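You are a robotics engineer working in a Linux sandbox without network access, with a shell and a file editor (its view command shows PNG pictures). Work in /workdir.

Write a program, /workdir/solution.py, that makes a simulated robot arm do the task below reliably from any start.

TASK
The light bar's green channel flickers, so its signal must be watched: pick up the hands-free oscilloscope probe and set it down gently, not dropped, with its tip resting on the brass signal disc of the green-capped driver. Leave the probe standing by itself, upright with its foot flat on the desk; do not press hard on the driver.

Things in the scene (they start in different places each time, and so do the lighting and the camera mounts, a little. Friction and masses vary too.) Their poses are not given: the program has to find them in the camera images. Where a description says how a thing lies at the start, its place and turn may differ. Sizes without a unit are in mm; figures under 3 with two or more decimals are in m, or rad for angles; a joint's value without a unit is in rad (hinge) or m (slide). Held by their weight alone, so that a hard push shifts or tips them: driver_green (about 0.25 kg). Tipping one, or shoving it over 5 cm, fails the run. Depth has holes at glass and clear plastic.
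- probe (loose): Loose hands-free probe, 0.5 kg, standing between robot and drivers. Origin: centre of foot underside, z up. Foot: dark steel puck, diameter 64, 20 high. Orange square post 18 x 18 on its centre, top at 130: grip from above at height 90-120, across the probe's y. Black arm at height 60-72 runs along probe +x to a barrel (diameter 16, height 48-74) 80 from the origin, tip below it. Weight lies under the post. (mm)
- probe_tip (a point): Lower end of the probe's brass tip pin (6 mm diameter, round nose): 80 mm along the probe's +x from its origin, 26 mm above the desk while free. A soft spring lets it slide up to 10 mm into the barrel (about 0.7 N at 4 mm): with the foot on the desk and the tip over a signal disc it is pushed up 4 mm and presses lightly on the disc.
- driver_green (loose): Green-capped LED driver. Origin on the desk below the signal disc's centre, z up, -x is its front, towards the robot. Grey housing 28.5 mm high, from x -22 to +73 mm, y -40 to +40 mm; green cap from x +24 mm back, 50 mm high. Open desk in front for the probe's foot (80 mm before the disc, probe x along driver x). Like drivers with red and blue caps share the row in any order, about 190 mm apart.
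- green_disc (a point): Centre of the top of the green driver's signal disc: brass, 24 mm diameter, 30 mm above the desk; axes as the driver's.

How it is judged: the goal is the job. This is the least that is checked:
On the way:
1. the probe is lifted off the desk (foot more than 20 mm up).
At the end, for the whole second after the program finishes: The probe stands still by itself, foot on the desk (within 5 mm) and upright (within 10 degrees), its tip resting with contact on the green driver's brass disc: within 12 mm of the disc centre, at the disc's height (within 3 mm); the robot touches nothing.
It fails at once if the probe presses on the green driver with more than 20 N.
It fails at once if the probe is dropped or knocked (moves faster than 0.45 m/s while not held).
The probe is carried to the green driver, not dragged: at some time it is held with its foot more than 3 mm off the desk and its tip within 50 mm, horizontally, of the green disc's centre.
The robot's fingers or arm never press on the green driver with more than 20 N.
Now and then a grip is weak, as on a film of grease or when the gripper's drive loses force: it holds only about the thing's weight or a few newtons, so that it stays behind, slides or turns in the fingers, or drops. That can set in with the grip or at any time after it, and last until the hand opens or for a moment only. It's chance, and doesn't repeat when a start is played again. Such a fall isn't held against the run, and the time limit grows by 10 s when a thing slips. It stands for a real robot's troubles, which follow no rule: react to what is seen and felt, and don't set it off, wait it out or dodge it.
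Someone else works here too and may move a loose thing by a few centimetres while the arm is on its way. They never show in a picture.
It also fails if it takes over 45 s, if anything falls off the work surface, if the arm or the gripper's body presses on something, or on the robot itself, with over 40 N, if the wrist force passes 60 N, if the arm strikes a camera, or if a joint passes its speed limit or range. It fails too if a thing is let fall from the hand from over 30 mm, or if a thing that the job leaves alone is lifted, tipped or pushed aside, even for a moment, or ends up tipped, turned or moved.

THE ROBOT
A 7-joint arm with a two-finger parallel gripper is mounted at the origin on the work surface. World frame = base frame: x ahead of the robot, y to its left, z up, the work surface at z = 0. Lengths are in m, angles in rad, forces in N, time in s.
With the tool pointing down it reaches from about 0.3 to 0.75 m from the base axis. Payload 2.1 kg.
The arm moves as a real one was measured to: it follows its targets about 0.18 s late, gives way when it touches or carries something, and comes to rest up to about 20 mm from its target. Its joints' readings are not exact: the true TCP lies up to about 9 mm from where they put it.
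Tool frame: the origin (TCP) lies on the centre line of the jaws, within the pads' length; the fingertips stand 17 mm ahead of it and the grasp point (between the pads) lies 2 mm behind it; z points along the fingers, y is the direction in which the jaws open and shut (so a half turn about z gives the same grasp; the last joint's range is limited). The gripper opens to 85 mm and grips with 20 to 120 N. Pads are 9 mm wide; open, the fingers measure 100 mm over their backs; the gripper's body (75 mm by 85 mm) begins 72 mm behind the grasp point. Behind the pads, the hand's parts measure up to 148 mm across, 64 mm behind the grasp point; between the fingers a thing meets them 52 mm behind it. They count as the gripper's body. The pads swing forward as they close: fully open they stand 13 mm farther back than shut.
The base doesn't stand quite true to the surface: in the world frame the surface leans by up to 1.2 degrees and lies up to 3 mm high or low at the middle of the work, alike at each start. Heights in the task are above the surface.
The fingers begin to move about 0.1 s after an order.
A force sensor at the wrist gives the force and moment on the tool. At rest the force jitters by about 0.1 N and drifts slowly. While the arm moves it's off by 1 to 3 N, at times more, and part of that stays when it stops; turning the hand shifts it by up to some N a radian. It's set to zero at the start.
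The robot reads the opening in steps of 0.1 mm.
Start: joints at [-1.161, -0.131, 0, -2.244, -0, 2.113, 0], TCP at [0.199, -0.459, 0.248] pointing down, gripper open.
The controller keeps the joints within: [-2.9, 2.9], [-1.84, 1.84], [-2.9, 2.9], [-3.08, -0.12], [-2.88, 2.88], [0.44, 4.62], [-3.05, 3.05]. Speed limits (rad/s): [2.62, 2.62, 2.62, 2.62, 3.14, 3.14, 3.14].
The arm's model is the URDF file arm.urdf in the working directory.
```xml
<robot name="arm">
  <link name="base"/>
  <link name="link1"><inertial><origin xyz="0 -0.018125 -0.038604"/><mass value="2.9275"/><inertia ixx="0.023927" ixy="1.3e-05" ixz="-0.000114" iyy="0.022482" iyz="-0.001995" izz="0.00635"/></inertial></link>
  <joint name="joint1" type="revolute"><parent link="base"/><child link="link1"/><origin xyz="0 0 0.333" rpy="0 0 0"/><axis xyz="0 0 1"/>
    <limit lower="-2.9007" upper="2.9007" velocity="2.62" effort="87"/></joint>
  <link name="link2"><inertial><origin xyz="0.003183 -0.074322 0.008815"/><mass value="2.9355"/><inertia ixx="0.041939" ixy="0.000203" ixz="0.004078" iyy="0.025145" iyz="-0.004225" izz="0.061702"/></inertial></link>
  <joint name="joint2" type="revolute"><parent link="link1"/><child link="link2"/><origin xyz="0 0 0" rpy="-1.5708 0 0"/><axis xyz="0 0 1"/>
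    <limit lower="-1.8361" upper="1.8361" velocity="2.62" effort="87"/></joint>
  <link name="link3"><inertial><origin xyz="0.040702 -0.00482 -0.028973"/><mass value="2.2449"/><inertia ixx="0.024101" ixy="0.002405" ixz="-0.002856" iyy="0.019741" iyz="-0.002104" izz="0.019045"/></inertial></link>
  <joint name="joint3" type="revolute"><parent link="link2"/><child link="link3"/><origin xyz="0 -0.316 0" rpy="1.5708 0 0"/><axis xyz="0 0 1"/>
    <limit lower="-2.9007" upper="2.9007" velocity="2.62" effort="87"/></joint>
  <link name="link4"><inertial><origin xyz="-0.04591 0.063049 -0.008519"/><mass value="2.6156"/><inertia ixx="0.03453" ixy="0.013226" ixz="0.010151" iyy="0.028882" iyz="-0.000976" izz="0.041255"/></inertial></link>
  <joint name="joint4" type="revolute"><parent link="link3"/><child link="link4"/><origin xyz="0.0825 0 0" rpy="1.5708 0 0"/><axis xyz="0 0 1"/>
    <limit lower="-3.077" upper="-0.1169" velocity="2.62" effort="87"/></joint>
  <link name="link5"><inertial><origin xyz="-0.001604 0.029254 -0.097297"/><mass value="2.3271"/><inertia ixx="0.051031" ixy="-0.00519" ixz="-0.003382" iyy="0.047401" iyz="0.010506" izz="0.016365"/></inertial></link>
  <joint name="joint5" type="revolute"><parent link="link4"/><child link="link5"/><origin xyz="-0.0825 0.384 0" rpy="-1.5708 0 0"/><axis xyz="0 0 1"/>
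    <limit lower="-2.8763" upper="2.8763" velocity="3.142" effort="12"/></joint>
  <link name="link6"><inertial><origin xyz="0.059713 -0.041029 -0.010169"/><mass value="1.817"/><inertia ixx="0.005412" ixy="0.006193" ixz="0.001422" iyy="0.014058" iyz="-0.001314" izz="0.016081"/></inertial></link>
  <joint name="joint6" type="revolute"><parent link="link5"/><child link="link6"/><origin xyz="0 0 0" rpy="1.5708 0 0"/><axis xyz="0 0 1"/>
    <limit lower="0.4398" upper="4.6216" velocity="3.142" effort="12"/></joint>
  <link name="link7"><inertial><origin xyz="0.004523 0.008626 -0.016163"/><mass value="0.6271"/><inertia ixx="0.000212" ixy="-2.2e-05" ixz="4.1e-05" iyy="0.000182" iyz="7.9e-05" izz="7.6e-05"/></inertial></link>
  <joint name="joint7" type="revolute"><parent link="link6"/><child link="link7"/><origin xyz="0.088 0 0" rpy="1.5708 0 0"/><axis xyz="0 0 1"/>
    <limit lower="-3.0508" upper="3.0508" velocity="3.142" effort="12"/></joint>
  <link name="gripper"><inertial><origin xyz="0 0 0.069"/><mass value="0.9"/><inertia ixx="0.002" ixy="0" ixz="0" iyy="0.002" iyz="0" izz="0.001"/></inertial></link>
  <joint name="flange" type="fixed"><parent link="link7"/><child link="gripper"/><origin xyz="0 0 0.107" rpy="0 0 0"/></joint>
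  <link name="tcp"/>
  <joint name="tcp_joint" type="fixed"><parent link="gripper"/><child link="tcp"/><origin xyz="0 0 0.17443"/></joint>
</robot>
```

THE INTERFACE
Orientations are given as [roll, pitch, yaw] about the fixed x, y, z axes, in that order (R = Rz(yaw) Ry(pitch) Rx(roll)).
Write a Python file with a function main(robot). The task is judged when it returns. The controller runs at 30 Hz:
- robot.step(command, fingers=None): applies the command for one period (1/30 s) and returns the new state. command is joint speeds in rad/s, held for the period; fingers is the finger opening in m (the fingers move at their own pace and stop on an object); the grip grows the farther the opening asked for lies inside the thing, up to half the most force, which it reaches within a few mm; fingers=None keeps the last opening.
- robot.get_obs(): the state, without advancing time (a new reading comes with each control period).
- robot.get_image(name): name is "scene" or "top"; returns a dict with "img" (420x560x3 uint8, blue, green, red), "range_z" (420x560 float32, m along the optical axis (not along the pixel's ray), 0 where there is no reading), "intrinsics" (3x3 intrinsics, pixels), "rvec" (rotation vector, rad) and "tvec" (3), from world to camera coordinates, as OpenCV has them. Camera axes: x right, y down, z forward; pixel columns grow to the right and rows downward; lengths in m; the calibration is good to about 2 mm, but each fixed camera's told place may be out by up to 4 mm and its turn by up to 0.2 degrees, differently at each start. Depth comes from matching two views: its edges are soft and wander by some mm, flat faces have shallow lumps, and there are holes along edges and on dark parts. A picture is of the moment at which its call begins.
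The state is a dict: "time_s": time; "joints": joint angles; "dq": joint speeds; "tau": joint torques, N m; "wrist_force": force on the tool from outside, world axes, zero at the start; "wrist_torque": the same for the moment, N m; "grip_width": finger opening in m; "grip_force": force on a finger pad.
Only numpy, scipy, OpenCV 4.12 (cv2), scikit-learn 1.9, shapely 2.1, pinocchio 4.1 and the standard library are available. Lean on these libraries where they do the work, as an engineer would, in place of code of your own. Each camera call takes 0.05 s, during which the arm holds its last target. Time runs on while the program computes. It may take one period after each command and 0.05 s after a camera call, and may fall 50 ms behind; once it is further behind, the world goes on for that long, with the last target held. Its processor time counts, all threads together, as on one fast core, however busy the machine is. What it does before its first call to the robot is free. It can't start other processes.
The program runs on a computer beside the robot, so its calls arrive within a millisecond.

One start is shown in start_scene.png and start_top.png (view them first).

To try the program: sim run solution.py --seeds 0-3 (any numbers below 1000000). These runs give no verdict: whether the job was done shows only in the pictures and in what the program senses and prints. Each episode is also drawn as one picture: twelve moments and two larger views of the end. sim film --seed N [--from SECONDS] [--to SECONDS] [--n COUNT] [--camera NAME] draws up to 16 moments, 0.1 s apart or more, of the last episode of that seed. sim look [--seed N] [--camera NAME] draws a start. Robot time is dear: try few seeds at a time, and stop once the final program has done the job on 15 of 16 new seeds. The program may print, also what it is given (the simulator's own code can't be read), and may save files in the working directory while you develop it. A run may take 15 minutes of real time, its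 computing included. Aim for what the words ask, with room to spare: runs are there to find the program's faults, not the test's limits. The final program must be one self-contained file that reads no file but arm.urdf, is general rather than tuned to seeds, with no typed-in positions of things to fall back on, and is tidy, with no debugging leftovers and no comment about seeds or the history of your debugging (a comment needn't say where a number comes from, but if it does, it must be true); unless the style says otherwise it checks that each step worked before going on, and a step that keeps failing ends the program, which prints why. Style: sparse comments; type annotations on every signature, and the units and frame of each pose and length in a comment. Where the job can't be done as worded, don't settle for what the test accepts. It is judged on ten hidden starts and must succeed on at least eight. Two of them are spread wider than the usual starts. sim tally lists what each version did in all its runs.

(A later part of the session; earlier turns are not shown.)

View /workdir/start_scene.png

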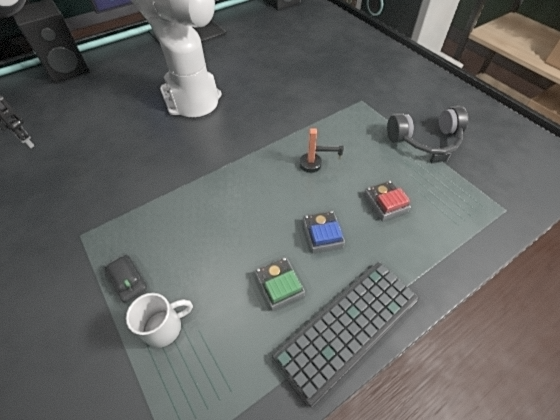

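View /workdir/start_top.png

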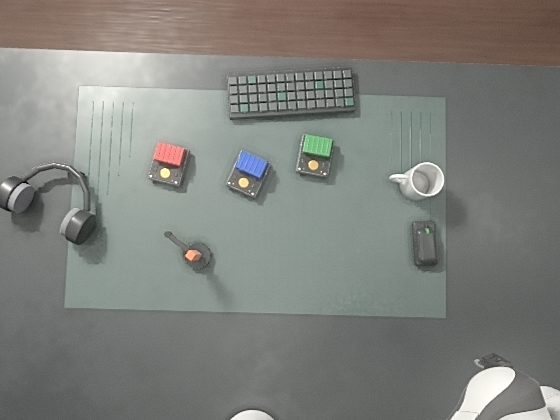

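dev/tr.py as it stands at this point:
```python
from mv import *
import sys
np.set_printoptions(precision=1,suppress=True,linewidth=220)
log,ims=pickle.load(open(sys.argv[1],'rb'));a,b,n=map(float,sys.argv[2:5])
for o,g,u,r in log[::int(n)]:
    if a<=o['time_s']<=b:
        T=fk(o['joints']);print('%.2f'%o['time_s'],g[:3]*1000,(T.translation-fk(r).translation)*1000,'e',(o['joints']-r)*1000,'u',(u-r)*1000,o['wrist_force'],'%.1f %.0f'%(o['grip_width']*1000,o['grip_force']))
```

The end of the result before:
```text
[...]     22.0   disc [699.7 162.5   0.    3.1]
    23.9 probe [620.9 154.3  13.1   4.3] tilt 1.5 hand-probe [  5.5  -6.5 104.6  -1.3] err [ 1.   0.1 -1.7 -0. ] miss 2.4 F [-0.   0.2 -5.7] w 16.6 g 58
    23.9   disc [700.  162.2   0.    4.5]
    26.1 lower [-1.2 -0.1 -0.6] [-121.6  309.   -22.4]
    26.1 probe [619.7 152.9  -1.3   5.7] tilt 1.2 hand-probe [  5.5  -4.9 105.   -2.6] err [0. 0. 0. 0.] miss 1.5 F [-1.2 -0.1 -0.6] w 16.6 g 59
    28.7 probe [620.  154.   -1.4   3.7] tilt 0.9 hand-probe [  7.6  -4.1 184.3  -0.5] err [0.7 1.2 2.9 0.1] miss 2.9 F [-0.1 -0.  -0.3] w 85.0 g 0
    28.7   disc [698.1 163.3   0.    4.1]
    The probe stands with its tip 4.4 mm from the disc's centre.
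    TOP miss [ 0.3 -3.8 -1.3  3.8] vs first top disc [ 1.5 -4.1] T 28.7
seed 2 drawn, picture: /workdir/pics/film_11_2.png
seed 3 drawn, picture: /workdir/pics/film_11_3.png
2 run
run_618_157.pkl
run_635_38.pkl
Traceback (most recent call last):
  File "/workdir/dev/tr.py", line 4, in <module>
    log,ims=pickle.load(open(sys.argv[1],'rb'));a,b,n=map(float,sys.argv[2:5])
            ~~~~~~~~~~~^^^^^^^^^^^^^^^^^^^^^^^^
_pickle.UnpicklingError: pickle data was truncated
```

```bash
cd /workdir; sim film --seed 2 --from 19 --to 25 --n 12 --camera scene; ls -la dev/run*
```

View /workdir/pics/film_11_2.png

```text
picture: /workdir/pics/part_0_2.png
-rw-r--r-- 1 agent agent 67108864 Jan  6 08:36 dev/run_618_157.pkl
-rw-r--r-- 1 agent agent 67108864 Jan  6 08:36 dev/run_635_38.pkl
```

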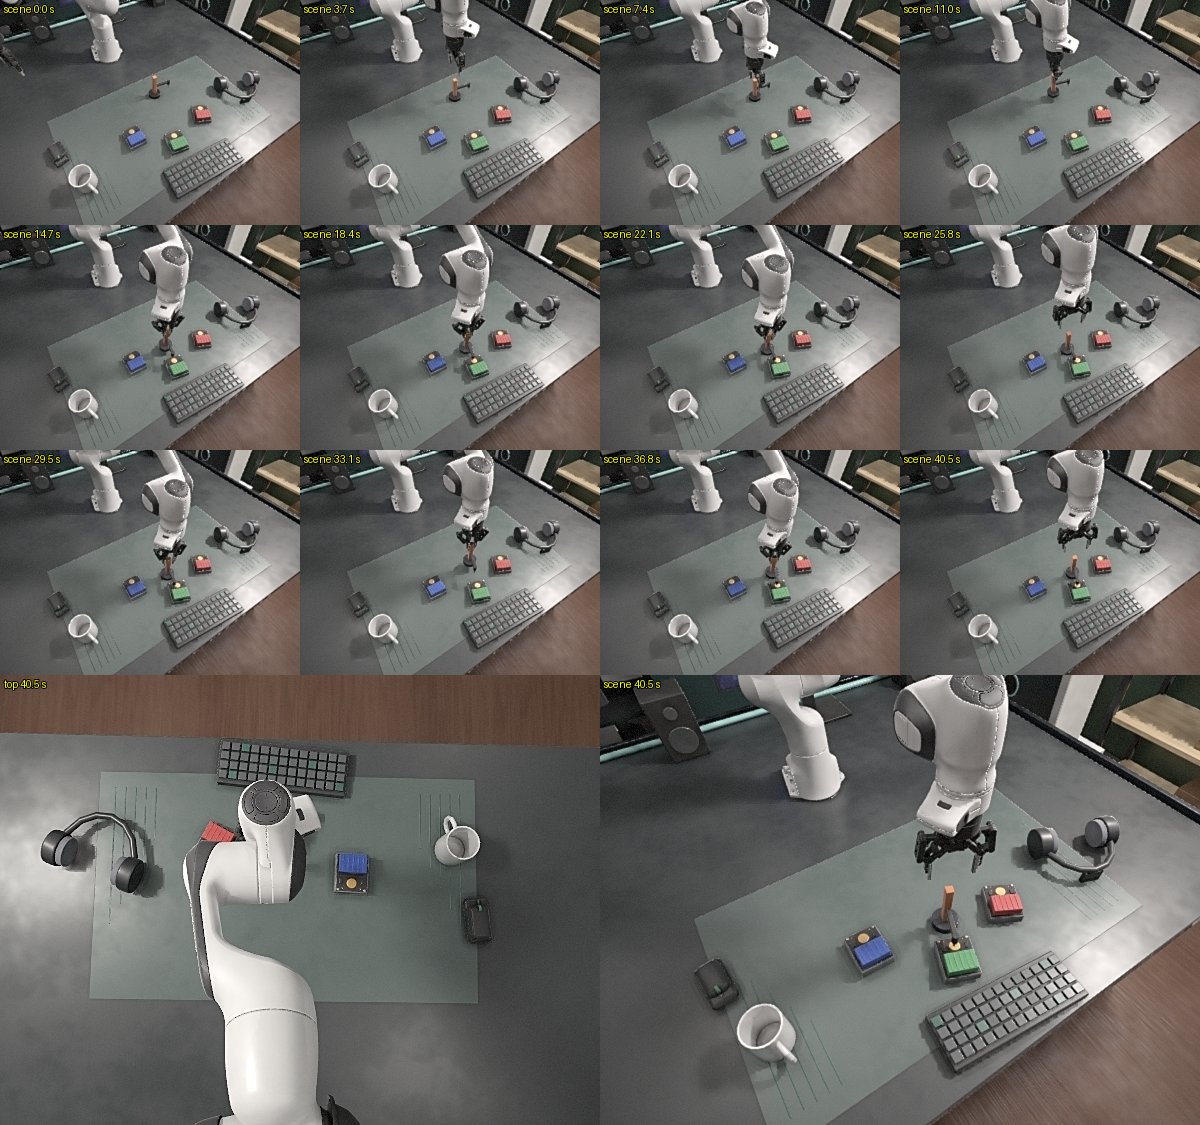

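View /workdir/pics/part_0_2.png

```bash
cd /workdir/dev; cat > rec.py <<'E'
import pickle,sys
u=pickle._Unpickler(open(sys.argv[1],'rb'))
try:u.load()
except Exception as e:pass
M=list(u.memo.values())
L=[m for m in M if isinstance(m,list) and len(m)>300][0]
F=[m for m in M if isinstance(m,tuple) and len(m)==3 and isinstance(m[0],str) and m[0] in('scene','top')]
print(len(L),len(F),F[-1][2]['time_s']);pickle.dump((L,F),open(sys.argv[2],'wb'))
E
python3 rec.py run_635_38.pkl r2.pkl; python3 rec.py run_618_157.pkl r3.pkl;  python3 tr.py r2.pkl 5.8 10.1 5;python3 tr.py r2.pkl 13 24.2 4
```

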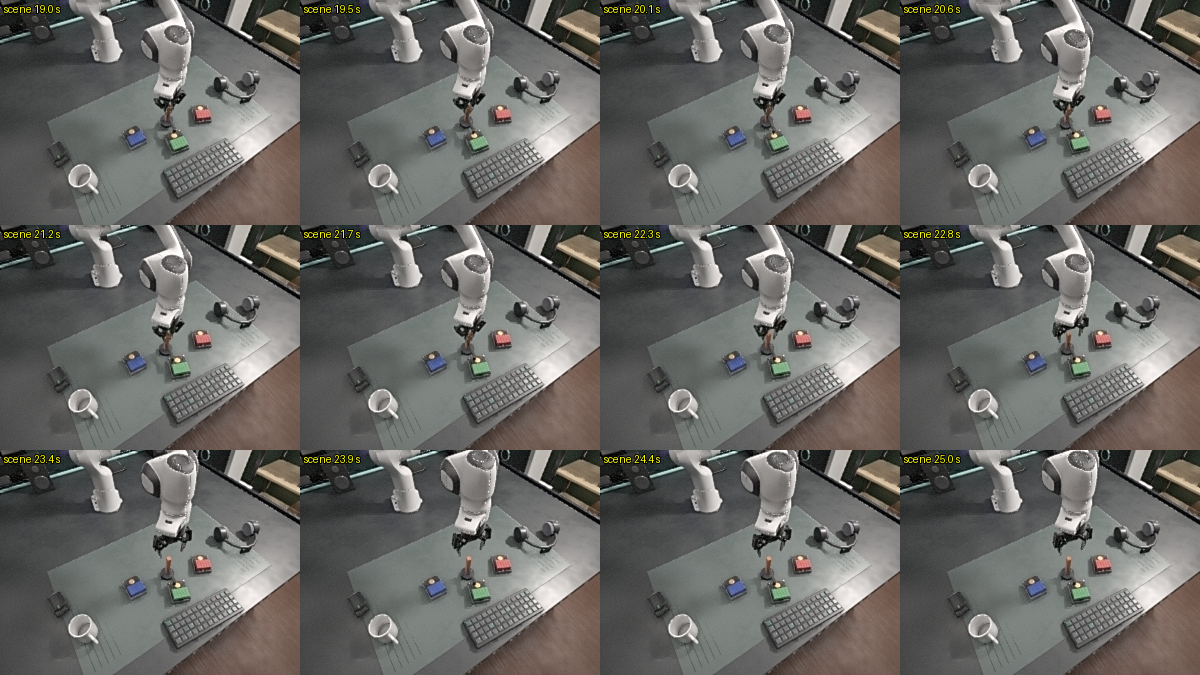

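```text
1106 40 24.125
928 40 28.6667
5.83 [455.3  58.8 102. ] [ 1.2 -0.2 -3.2] e [-0.4 11.7 -0.2  4.6 -1.5  5.1 -0.2] u [-21.7 -20.3  16.   -9.   20.   -1.6 -30.6] [-0.3  0.3  0.2] 85.4 0
6.30 [455.3  58.7 102. ] [ 1.8  0.  -1.9] e [-0.1  8.8 -0.1  4.4 -1.   5.1  0.8] u [-21.8 -24.3  16.  -10.7  20.4 -17.2 -32.5] [-0.2  0.2 -0.1] 85.4 0
6.47 [456.1  56.5 102. ] [-0.4  1.9 -2.4] e [ 4.4  7.5  0.1  2.7 -1.1  0.4 14.9] u [-21.8 -27.8  16.  -11.4  20.7 -25.2 -32.5] [-0.3  0.5  0. ] 85.4 0
6.63 [456.3  55.8 102. ] [-1.6  0.9 -2.6] e [ 2.2  6.8  0.4  2.2 -1.2 -4.1  8.9] u [-22.  -30.9  16.  -13.8  20.9 -18.8 -33.8] [-0.6  0.1 -0.2] 85.4 0
6.80 [456.3  55.8 102. ] [-0.9 -0.6 -1.6] e [-1.2  4.6  0.3  2.3 -1.1 -4.1  1.9] u [-21.5 -33.4  16.  -14.6  21.2  -6.4 -35. ] [ 0.2  0.3 -0.2] 85.4 0
6.97 [456.3  55.8 102. ] [ 0.2 -0.4  0.6] e [-1.4 -0.3  0.8  2.3 -1.  -4.1 -0.1] u [-18.3 -34.3  15.9 -15.4  21.5   5.9 -35.2] [-0.3  0.1 -0. ] 85.4 0
7.13 [456.3  55.8 102. ] [1.4 0.6 2.8] e [-1.4 -4.9  2.6  2.3 -1.  -3.2 -0.6] u [-14.8 -28.   12.4 -16.2  21.8  12.2 -35.1] [-0.1  0.2  0.1] 85.4 0
7.30 [456.3  55.8 102. ] [1.5 0.9 2.9] e [-1.4 -5.3  3.   1.9 -0.6 -2.3 -0.6] u [-11.4 -13.5   6.5 -16.9  22.   13.1 -34.4] [-0.2  0.1  0.3] 85.4 0
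7.47 [456.3  55.8 102. ] [-1.2  0.6  1. ] e [-1.4 -5.3  3.  -3.1  0.2 -2.3 -0.6] u [-10.3 -11.5   5.4 -15.9  22.   13.9 -33.9] [-0.2  0.1 -0.1] 85.4 0
7.63 [456.3  55.8 102. ] [-2.5  0.4  0.2] e [-1.4 -5.3  3.  -5.5  0.4 -2.1 -0.6] u [ -9.9  -9.4   4.3  -2.1  22.   14.7 -33.4] [-0.3  0.1  0. ] 85.4 0
7.80 [456.3  55.8 102. ] [-0.1  0.8  1.1] e [-1.4 -5.3  3.  -5.1  0.7  5.6 -0.6] u [ -9.6  -8.2   3.7   6.   21.9  14.9 -33. ] [-0.6  0.2  0.1] 85.4 0
7.97 [456.3  55.8 102. ] [2.7 1.1 2.7] e [-1.4 -5.3  2.9 -1.5  0.8  8.5 -0.6] u [ -9.6  -8.2   3.7   6.   21.9  14.9 -33. ] [-0.2  0.   0. ] 67.0 0
8.13 [456.3  55.8 102. ] [3.2 1.2 3. ] e [-1.4 -5.3  3.  -0.5  0.9  8.5 -0.6] u [ -9.6  -8.2   3.7   6.   21.9  14.9 -33. ] [-0.3  0.2 -0. ] 42.0 0
8.30 [456.3  55.8 102. ] [3.2 1.2 3. ] e [-1.4 -5.3  3.  -0.6  0.9  8.5 -0.5] u [ -9.6  -8.2   3.7   6.   21.9  14.9 -33. ] [-0.4  0.3  0.1] 31.3 0
8.47 [456.3  55.8 102. ] [3.2 1.2 3. ] e [-1.4 -5.3  3.  -0.6  0.9  8.4 -0.6] u [ -9.6  -8.2   3.7   6.   21.9  14.9 -33. ] [-0.2  0.2  0.1] 20.0 0
8.63 [456.3  55.8 102. ] [3.8 1.3 3.3] e [-1.4 -5.4  3.  -0.1  1.4  9.6 -0.6] u [ -9.6  -8.2   3.7   6.   21.9  14.9 -33. ] [-0.5  0.  -0.8] 16.6 59
8.80 [456.3  55.8 102. ] [3.7 1.3 3.3] e [-1.4 -5.4  3.  -0.1  1.4  9.6 -0.6] u [ -9.6  -8.2   3.7   6.   21.9  14.9 -33. ] [-0.4  0.1 -0.6] 16.6 59
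8.97 [456.4  55.8 102.4] [3.7 1.3 2.9] e [-1.4 -4.5  3.  -0.3  1.4 10.7 -0.6] u [ -9.4  -8.1   3.    6.   19.8 -11.1 -32.5] [-0.3  0.2 -0.7] 16.6 59
9.13 [456.9  56.  107.3] [ 3.2  1.1 -2. ] e [-1.7  6.3  3.  -3.6  1.4 23.9 -0.7] u [ -8.9 -23.    2.    6.   16.7 -23.2 -31.4] [ 0.8  0.2 -2. ] 16.6 59
9.30 [457.9  56.4 118.1] [  0.9   0.6 -12.7] e [-2.2 29.   3.  -9.   1.3 44.3 -0.9] u [ -8.5 -23.3   0.9   6.3  14.  -27.2 -29.4] [ 0.4  0.1 -4.6] 16.6 58
9.47 [459.1  56.8 130.5] [ -3.7  -0.2 -22.4] e [ -2.8  47.5   3.  -13.1   1.2  49.1  -1. ] u [ -7.8 -27.6  -0.2   7.1  11.5 -28.5 -26.7] [-0.3  0.2 -6.5] 16.6 58
9.63 [460.  57. 139.] [ -3.   -0.4 -19.2] e [-3.3 40.8  2.9 -9.7  1.2 37.8 -1.2] u [ -6.9 -30.   -1.2   8.3   9.  -29.1 -23.9] [-0.2 -0.4 -6. ] 16.6 58
9.80 [460.2  57.1 141.3] [-0.7 -0.2 -7.8] e [-3.4 17.5  3.  -2.6  1.1 14.7 -1.2] u [ -5.8 -31.3  -2.3   8.7   6.5 -30.2 -21.1] [ 0.  -0.2 -5.1] 16.6 58
9.97 [460.2  57.1 141.3] [-0.4 -0.1 -1.6] e [-3.3  3.   3.  -1.3  1.1  2.9 -1.2] u [ -4.6 -33.2  -3.4   8.8   3.9 -31.7 -18.4] [-0.3 -0.  -5. ] 16.6 58
13.02 [590.5  22.2 142.6] [ 1.5 -0.1  2.4] e [-0.  -1.2 -0.1  4.5 -0.5 -3.   0.5] u [-19.3  -5.8  17.8  16.1  13.3  -3.6  14.8] [ 0.  -0.  -5.3] 16.6 59
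13.15 [590.5  22.2 142.6] [0.9 0.  0.5] e [-0.   1.9 -0.1  4.5  0.3 -3.   0.8] u [-19.3  -5.9  17.8   6.8  13.3  -2.7  14.2] [ 0.3  0.  -5. ] 16.6 59
13.28 [590.5  22.2 142.6] [-0.2  0.  -3.1] e [-0.1  8.1  0.   4.5  0.5 -3.   0.8] u [-19.3 -14.9  17.8   5.4  13.1  -1.9  13.2] [ 0.3  0.5 -5.8] 16.6 59
13.42 [590.5  22.2 142.6] [-0.5  0.  -4.2] e [-0.1 10.   0.   4.5  0.5 -2.6  0.8] u [-19.3 -27.7  17.8   4.1  12.8  -1.   12.1] [-0.3 -0.  -5.7] 16.6 59
13.55 [590.5  22.2 142.6] [ 1.2  0.2 -2.4] e [-0.   7.8  0.2  4.5  0.5  2.1  0.8] u [-19.3 -30.7  17.8   2.7  12.5  -1.3  11. ] [ 0.   0.2 -5.7] 16.6 59
13.83 [591.3  21.9 142.6] [1.7 0.7 1.1] e [ 0.6 -0.4  0.3  1.2  0.5  3.6  2. ] u [-19.3 -19.7  17.8  16.8  12.2 -13.9   1.5] [ 0.2  0.  -5.4] 16.6 59
13.97 [596.2  20.  142.3] [-3.2  2.7  1.4] e [  4.1 -13.4   0.5 -17.2   0.4   9.    8.6] u [-19.3 -14.1  17.8  20.2  12.4 -34.4 -20. ] [ 0.4  0.  -5.4] 16.6 58
14.10 [605.5  16.2 141.3] [-13.5   6.4   1.8] e [  9.9 -38.    1.3 -51.3   0.3  13.5  20.9] u [-19.6 -12.9  16.8  21.5  13.1 -35.4 -21.2] [-0.2  0.3 -5.6] 16.6 59
14.23 [617.1  11.6 139.3] [-21.4   8.6   3.5] e [ 13.5 -60.    1.6 -78.9   0.2  16.1  28.5] u [-20.7  -9.9  13.9  23.7  14.1 -36.1 -23.9] [-0.9  0.7 -5.5] 16.6 59
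14.37 [627.6   7.4 135.8] [-22.3   6.9   6. ] e [ 10.3 -66.9   1.6 -83.6  -0.   14.   26.7] u [-21.7  -9.   10.6  23.9  15.1 -37.1 -26.2] [ 0.3  0.2 -5.3] 16.6 59
14.50 [634.6   4.6 131.3] [-18.1   2.    7.2] e [  1.8 -57.8   1.6 -67.6  -0.1   7.   18.7] u [-21.8  -8.8   8.5  24.   15.7 -38.3 -27.7] [ 0.2 -0.2 -5.2] 16.6 59
14.63 [637.9   3.2 126.8] [-12.   -3.    6.3] e [ -6.4 -39.8   1.6 -42.9  -0.1  -0.3   9.5] u [-19.2  -8.6   8.1  24.1  16.  -18.9 -29. ] [ 0.1 -0.1 -5.1] 16.6 58
14.77 [638.9   2.9 123.4] [-6.2 -4.7  4.5] e [ -9.1 -21.3   1.7 -19.4  -0.2  -5.6   2.5] u [ -7.4  -8.    7.7  24.7  16.1  -8.  -29.6] [-0.  -0.1 -5.6] 16.6 59
14.90 [639.    2.8 121.8] [-1.5 -1.9  3.3] e [-7.3 -8.6  4.1 -3.9 -0.1 -5.1 -1.6] u [ -4.4  -6.7   7.   26.2  16.1  -7.8 -28.3] [ 0.4 -0.  -5.5] 16.6 59
15.03 [639.    2.8 121.6] [0.4 1.6 1.9] e [-2.8 -2.1  5.   2.  -0.1 -3.7 -1.7] u [ -2.8  -5.9   5.6  26.   16.1  -7.2 -24.4] [ 0.   0.  -5.5] 16.6 59
15.17 [639.    2.8 121.6] [0.6 3.2 1.3] e [-0.2 -0.2  5.   3.2 -0.1 -3.4 -1.6] u [ -2.4  -5.7   4.1  20.   16.1  -6.4 -20.9] [-0.2  0.4 -5.5] 16.6 59
15.30 [639.    2.8 121.6] [0.3 3.3 0.3] e [-0.1  1.2  5.1  3.2 -0.1 -3.4 -1.7] u [ -2.4  -5.9   2.5  12.5  16.1  -5.4 -17.5] [ 0.   0.3 -5.2] 16.6 59
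15.43 [639.    2.8 121.6] [-0.4  3.2 -1.8] e [-0.2  4.5  5.   3.2 -0.1 -3.4 -1.7] u [ -2.4 -10.7   1.    5.1  16.1  -4.4 -14.1] [ 0.2 -0.1 -5.2] 16.6 59
15.57 [639.    2.8 121.6] [-1.1  3.1 -3.6] e [-0.2  7.3  4.8  3.2 -0.1 -3.4 -1.6] u [ -2.4 -24.7  -0.5   2.9  16.1  -3.4 -10.7] [-0.1  0.5 -5.7] 16.6 59
15.70 [639.    2.8 121.6] [-0.3  2.4 -3. ] e [-0.2  6.8  3.8  3.2 -0.1 -1.2 -1.6] u [ -2.4 -28.4  -1.9   1.9  16.1  -2.5  -7.3] [ 0.1  0.2 -5.3] 16.6 59
15.83 [639.    2.8 121.6] [ 0.8  1.2 -1.3] e [-0.2  4.4  2.   3.2 -0.2  0.9 -1.7] u [ -2.4 -30.2  -2.8   1.   16.1  -2.7  -3.9] [ 0.1  0.3 -5.3] 16.6 59
16.22 [638.9   2.8 121.6] [ 1.7 -0.4  1.2] e [-0.2  0.5 -0.3  3.3 -0.1  0.9 -1.9] u [ -2.8 -31.2  -3.1   0.1  16.1  -3.8   0.7] [-0.   0.2 -5.3] 16.6 59
16.35 [637.8   1.  121.6] [2.8 1.2 1.3] e [  2.7   3.4  -0.9   8.1   0.6  -1.  -10. ] u [-12.4 -31.2  -3.1  -0.9  16.5  -2.8   8.5] [ 0.3  0.8 -5.2] 16.6 59
16.48 [637.4   0.2 121.5] [ 3.3 -1.8  1.4] e [-0.6  4.6 -2.6 10.2  2.2 -2.  -8.2] u [-12.2 -31.6   0.1  -2.3  13.7  -2.8   9. ] [ 0.1 -0.1 -5.5] 16.6 59
16.62 [637.4   0.2 121.5] [ 3.2 -5.6  1.3] e [-6.3  4.6 -2.8 10.2  2.2 -2.  -7.1] u [ -3.4 -32.7   6.1  -5.1   8.7  -2.5  10.5] [-0.2 -0.5 -5.6] 16.6 59
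16.75 [637.4   0.2 121.5] [ 3.3 -3.4  1.3] e [-5.3  4.6 -0.6 10.2  2.3 -1.9 -7.1] u [  0.8 -34.    6.7  -8.3   3.8  -2.1  12.6] [-0.2 -0.5 -5.3] 16.6 59
16.88 [637.4   0.2 121.5] [3.3 1.9 1.4] e [ 0.3  4.5  2.1 10.2  2.3 -1.9 -6.9] u [  1.7 -35.4   5.6 -11.6  -1.1  -1.5  14.8] [-0.1  0.  -5.1] 16.6 59
17.02 [637.4   0.2 121.5] [3.2 4.8 1.3] e [ 4.3  4.5  2.6 10.1  2.2 -2.  -5.5] u [ -3.  -36.8   0.1 -14.8  -6.1  -1.   16.8] [ 0.4  0.6 -5.5] 16.6 59
17.15 [637.4   0.2 121.5] [2.7 3.3 0.8] e [ 4.2  4.6  0.5  8.9  2.2 -1.9 -3.3] u [-10.2 -38.2  -2.7 -17.9 -11.   -0.5  18.2] [-0.2  0.8 -5.6] 16.6 59
17.28 [637.4   0.2 121.5] [ 1.8 -2.3 -0. ] e [-0.4  4.5 -3.5  7.   2.2 -1.9 -2.7] u [-11.  -39.6  -0.2 -20.5 -15.3   0.   19. ] [ 0.2  0.1 -5.2] 16.6 59
17.42 [637.4   0.2 121.5] [ 1.  -5.9 -0.7] e [-5.1  4.5 -4.5  5.4  2.2 -2.  -2.8] u [ -5.6 -40.9   6.9 -22.5 -16.    0.5  19.8] [ 0.1 -0.6 -5.6] 16.6 59
17.55 [637.4   0.2 121.5] [ 0.6 -3.6 -1.1] e [-4.5  4.6 -1.6  4.4  2.2 -1.9 -2.7] u [  1.2 -42.3   8.  -24.  -16.6   1.1  20.6] [ 0.2 -0.3 -5.4] 16.6 58
17.68 [637.4   0.2 121.5] [ 0.4  2.3 -1.3] e [ 1.2  4.5  1.9  4.1  2.2 -1.9 -2.7] u [  1.9 -43.7   7.6 -25.3 -17.2   1.6  21.3] [-0.1  0.1 -5.8] 16.6 59
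18.14 [637.8  -0.2 121. ] [-0.3  6.8 -0.3] e [ 6.9  0.8  3.1  1.   2.2 -2.1 -4.6] u [ -9.6 -36.    1.1 -18.8 -17.8   2.1  22.1] [ 0.1  0.3 -5.4] 16.6 59
18.27 [638.2  -0.6 122.1] [-0.8  3.4 -1.5] e [ 4.3  1.4  0.6 -1.5  2.2  0.7 -3.3] u [-11.3 -44.8  -1.5  -7.6 -18.4 -13.6  22.6] [ 0.5  0.8 -5.2] 16.6 59
18.41 [638.2  -0.6 122.4] [-0.2 -3.8 -0.1] e [-2.9 -0.8 -3.5 -1.6  2.2  1.3 -3.1] u [-11.2 -45.3   1.   -6.8 -19.  -15.7  23.2] [ 0.1 -0.2 -5.9] 16.6 59
18.54 [638.2  -0.6 122.4] [ 1.1 -6.7  3.9] e [-6.6 -7.1 -4.3 -1.6  2.2  1.3 -3.1] u [ -0.2 -37.9   8.   -6.5 -19.6 -16.8  24. ] [ 0.2 -0.3 -5.5] 16.6 59
18.68 [638.2  -0.6 122.4] [ 1.3 -2.3  4.8] e [-3.8 -8.7 -0.2 -1.9  2.1  1.3 -3.1] u [  1.7 -23.9   8.8  -6.1 -20.2 -19.1  24.9] [ 0.4 -0.5 -5.1] 16.6 59
18.81 [638.2  -0.6 122.4] [-0.9  4.3  1.8] e [ 3.2 -6.1  3.  -4.8  2.1  0.1 -2.8] u [  1.4 -21.4   6.3  -5.3 -20.8 -20.4  25.8] [ 0.3  0.6 -5.1] 16.6 59
18.94 [638.2  -0.6 122.4] [-2.9  6.4 -2.2] e [ 6.1 -0.9  3.3 -6.4  2.1 -0.1 -1. ] u [ -9.5 -20.2  -0.5  -3.6 -21.4 -20.4  26.4] [ 0.1  0.8 -5.8] 16.6 59
19.07 [638.2  -0.6 122.4] [-3.5  2.1 -4.1] e [ 3.5  2.1 -0.5 -6.4  1.6 -0.   1.5] u [-11.2 -21.5  -1.   -1.6 -21.9 -20.4  25.6] [-0.3  0.2 -6.2] 16.6 59
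19.21 [638.2  -0.6 122.4] [-3.6 -4.4 -4.2] e [-3.3  2.2 -3.5 -6.5  0.1 -0.   1.5] u [-10.8 -26.2   2.6   0.5 -22.1 -20.4  22.6] [-0.2 -0.3 -5.4] 16.6 59
19.34 [638.2  -0.6 122.4] [-3.5 -6.2 -4.1] e [-5.9  2.2 -3.4 -6.3 -1.2  0.   1.5] u [ -0.  -31.    8.5   2.5 -21.5 -20.4  19.7] [ 0.  -0.5 -5.6] 16.6 58
19.48 [638.2  -0.6 122.4] [-2.5 -1.5 -2.7] e [-2.9  1.   0.9 -4.8 -1.7  0.   1.5] u [  1.6 -35.    9.    4.3 -18.5 -20.4  16.8] [-0.1 -0.2 -5.7] 16.6 59
19.91 [638.2  -0.6 119.6] [0.6 7.1 6.8] e [  6.6 -11.9   4.7  -0.6  -1.7  -5.7   1.5] u [ -6.4 -20.8   2.    0.1 -15.1   2.3  13.8] [-0.  -0.3 -5.8] 16.6 59
20.04 [638.2  -0.6 116.6] [0.1 4.9 8.4] e [  5.4 -14.4   2.6   0.8  -1.7 -11.7   1.5] u [-11.2 -18.2  -1.2  -6.2 -11.6   2.8  10.9] [ 0.1  1.  -4.8] 16.6 59
20.18 [638.2  -0.6 114.1] [-1.7 -2.3  5.1] e [ -1.4  -9.4  -1.7   1.3  -1.7 -15.5   1.5] u [-12.  -16.1  -1.2 -13.1  -8.2   5.1   8. ] [ 0.6 -0.1 -5.3] 16.6 59
20.31 [638.2  -0.6 112.2] [-4.1 -6.7 -1.1] e [ -6.7  -1.2  -3.3  -1.7  -1.7 -12.6   1.5] u [ -3.7 -15.5   4.6 -14.3  -4.6   7.9   5. ] [ 0.2 -1.2 -5.1] 16.6 59
20.44 [638.2  -0.6 110.7] [-4.4 -5.1 -3.5] e [-5.3  2.1 -2.3 -3.3 -1.8 -8.2  1.5] u [  1.  -16.7   8.2 -10.1  -1.3   9.5   2.1] [ 0.1 -1.  -3.7] 16.6 59
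20.57 [638.2  -0.6 109.3] [-3.   0.7 -1.8] e [ 0.   0.   1.3 -2.9 -1.7 -5.7  1.5] u [  2.  -17.9   8.4  -4.6   2.2  10.7  -0.9] [-0.5 -0.3 -5.3] 16.6 59
20.71 [638.2  -0.6 108. ] [-1.3  5.2  0.1] e [ 4.8 -2.1  3.5 -2.4 -1.7 -2.2  1.5] u [ -2.4 -18.3   3.3  -0.3   5.7  11.   -3.9] [-0.   0.4 -5. ] 16.6 59
20.84 [638.2  -0.6 106.7] [0.1 4.6 1.9] e [ 4.9 -4.3  2.5 -1.9 -1.7  0.2  1.5] u [-10.1 -18.2  -1.2   2.7   9.2  10.6  -6.8] [-0.3  0.6 -5. ] 16.6 59
20.98 [638.2  -0.6 105.3] [ 1.4 -0.3  3.7] e [ 0.1 -6.4 -0.2 -1.5 -1.7  2.4  1.5] u [-11.1 -17.4  -1.5   4.6  12.2   9.5  -9.8] [ 0.5  0.1 -4.8] 16.6 59
21.11 [638.2  -0.6 104. ] [ 1.8 -4.4  5. ] e [-4.8 -8.3 -1.7 -1.1 -1.7  1.6  1.5] u [ -6.8 -16.   -0.2   5.3  12.6   7.9 -12.4] [ 0.1  0.1 -4.7] 16.6 59
21.24 [638.2  -0.6 102.7] [ 1.6 -4.5  5.2] e [-4.9 -8.6 -1.7 -0.6 -1.7 -0.2  1.5] u [  1.  -14.1   3.3   4.9  13.1   6.8 -12.8] [-0.1 -0.1 -4.7] 16.6 59
21.38 [638.2  -0.6 101.3] [ 1.5 -1.3  5.5] e [-0.8 -9.  -0.9 -0.3 -1.7 -1.5  1.5] u [  2.  -12.2   6.4   3.4  13.5   6.2 -13.2] [-0.1 -0.7 -2.3] 16.6 59
21.51 [638.2  -0.6 101. ] [1.6 2.3 5.8] e [ 3.3 -9.4  0.7 -0.2 -1.7 -1.8  1.5] u [  2.1 -11.7   6.8   2.9  13.6   6.2 -13.2] [ 0.2 -0.7 -1.5] 16.6 59
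21.64 [638.2  -0.6 101. ] [1.6 3.8 5.8] e [ 4.9 -9.4  1.4 -0.1 -1.7 -1.8  1.5] u [  2.1 -11.7   6.8   2.9  13.6   6.2 -13.2] [ 0.1 -0.8 -1.5] 16.6 59
21.82 [639.9   3.3 106.7] [ 0. -0.  0.] e [-1.2 -4.5  1.4 -9.3 -1.6 12.4  1.1] u [ -4.   -6.8   6.8  -6.2  13.8  20.2 -13.6] [ 0.1 -0.9 -1.4] 16.6 59
21.96 [639.9   3.3 106.7] [-0.   0.  -0.1] e [-1.2 -4.3  1.5 -9.3 -1.6 12.3  1.1] u [ -4.   -6.8   6.8  -6.2  13.8  20.2 -13.6] [-0.3 -0.3  0.1] 17.3 28
22.09 [639.9   3.3 106.7] [ 0.1  1.4 -0.2] e [-1.2 -4.1  3.5 -9.2 -1.5 12.9  1.1] u [ -4.   -6.8   6.8  -6.2  13.8  20.2 -13.6] [ 0.2 -0.2 -0. ] 23.5 0
22.23 [639.9   3.3 106.7] [ 0.2  1.7 -0.1] e [-1.2 -4.1  4.1 -9.3 -1.5 13.2  1.2] u [ -4.   -6.8   6.8  -6.2  13.8  20.2 -13.6] [0.2 0.1 0.1] 29.8 0
22.36 [639.9   3.3 106.7] [ 0.2  1.7 -0.2] e [-1.2 -4.1  4.1 -9.3 -1.5 13.2  1.2] u [ -4.   -6.8   6.8  -6.2  13.8  20.2 -13.6] [ 0.  -0.   0.2] 48.4 0
22.49 [639.9   3.3 106.7] [ 0.2  1.8 -0.2] e [-1.2 -4.1  4.1 -9.3 -1.5 13.2  1.2] u [ -4.   -6.8   6.8  -6.2  13.8  20.2 -13.6] [-0.   0.   0.3] 68.4 0
22.62 [639.9   3.3 106.7] [ 0.2  1.8 -0.1] e [-1.2 -4.1  4.1 -9.3 -1.5 13.2  1.1] u [ -4.   -6.8   6.8  -6.2  13.8  20.2 -13.6] [ 0.1 -0.1  0.2] 84.8 0
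22.76 [640.1   5.1 108.4] [ 0.6  0.4 -1.3] e [-3.4 -1.9  4.1 -9.5 -1.5 16.8  0.7] u [  3.3 -22.8  -1.7  14.4  14.  -29.7 -13.3] [-0.8 -0.5 -0.2] 85.0 0
22.89 [640.1   5.1 117.8] [ 3.7  2.1 -6. ] e [-0.8 11.1  4.1 -3.4 -1.4 27.6  0.7] u [  3.9 -26.9  -2.9  16.   14.3 -33.  -13.4] [-0.5 -0.1 -0.5] 85.0 0
23.02 [640.1   5.1 134.9] [  6.3   2.5 -11.9] e [-0.2 24.7  4.1  0.3 -1.4 40.4  0.7] u [  3.9 -26.3  -4.2  15.1  14.7 -34.  -13.5] [-0.2 -0.4 -0. ] 85.0 0
23.16 [640.1   5.1 154.7] [  6.2   2.4 -16.3] e [-0.2 30.5  4.1 -2.5 -1.4 47.1  0.7] u [  3.8 -26.2  -5.4  12.6  15.  -34.1 -13.6] [0.3 0.  0. ] 85.0 0
23.29 [640.1   5.1 170.9] [  4.8   2.2 -13.4] e [-0.3 23.   3.9 -5.3 -1.4 39.8  0.7] u [  3.7 -26.2  -6.6  10.1  15.3 -34.1 -13.7] [-0.4 -0.   0.1] 85.0 0
23.43 [640.1   5.1 178.9] [ 2.8  1.7 -2.8] e [-0.2  4.4  3.1 -3.7 -1.4 18.2  0.7] u [  3.6 -26.   -7.7   8.2  15.7 -34.1 -13.8] [0.1 0.  0.6] 85.0 0
23.56 [640.1   5.1 180. ] [0.9 0.9 8.6] e [ -0.3 -14.4   2.   -0.6  -1.4  -3.6   0.6] u [  3.6 -20.   -8.5   5.2  16.  -32.2 -13.9] [0.4 0.  0.8] 85.0 0
23.69 [640.1   5.1 180. ] [-0.6  0.3 10.9] e [ -0.2 -19.1   1.1  -0.5  -1.4 -11.8   0.7] u [  3.6  -3.7  -8.9   4.1  16.3 -11.1 -14. ] [0.1 0.1 0.7] 85.0 0
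23.82 [640.1   5.1 180. ] [-1.8  0.   6. ] e [ -0.2 -11.5   0.6  -0.5  -1.4 -11.9   0.6] u [  3.6  -0.3  -9.1   4.1  16.6   4.7 -14.1] [-0.  -0.2  0.3] 85.0 0
23.96 [640.1   5.1 180. ] [-1.4 -0.2  1.4] e [-0.2 -3.4  0.3 -0.5 -1.4 -6.3  0.6] u [  3.6   1.9  -9.1   4.2  17.    7.8 -14.2] [-0.  -0.  -0.1] 85.0 0
24.09 [640.1   5.1 180. ] [-0.8 -0.3 -0.8] e [-0.2  0.6  0.2 -0.5 -1.4 -1.9  0.6] u [  3.6   2.3  -9.1   4.4  17.3   9.  -14.2] [0.  0.2 0.1] 85.0 0
```

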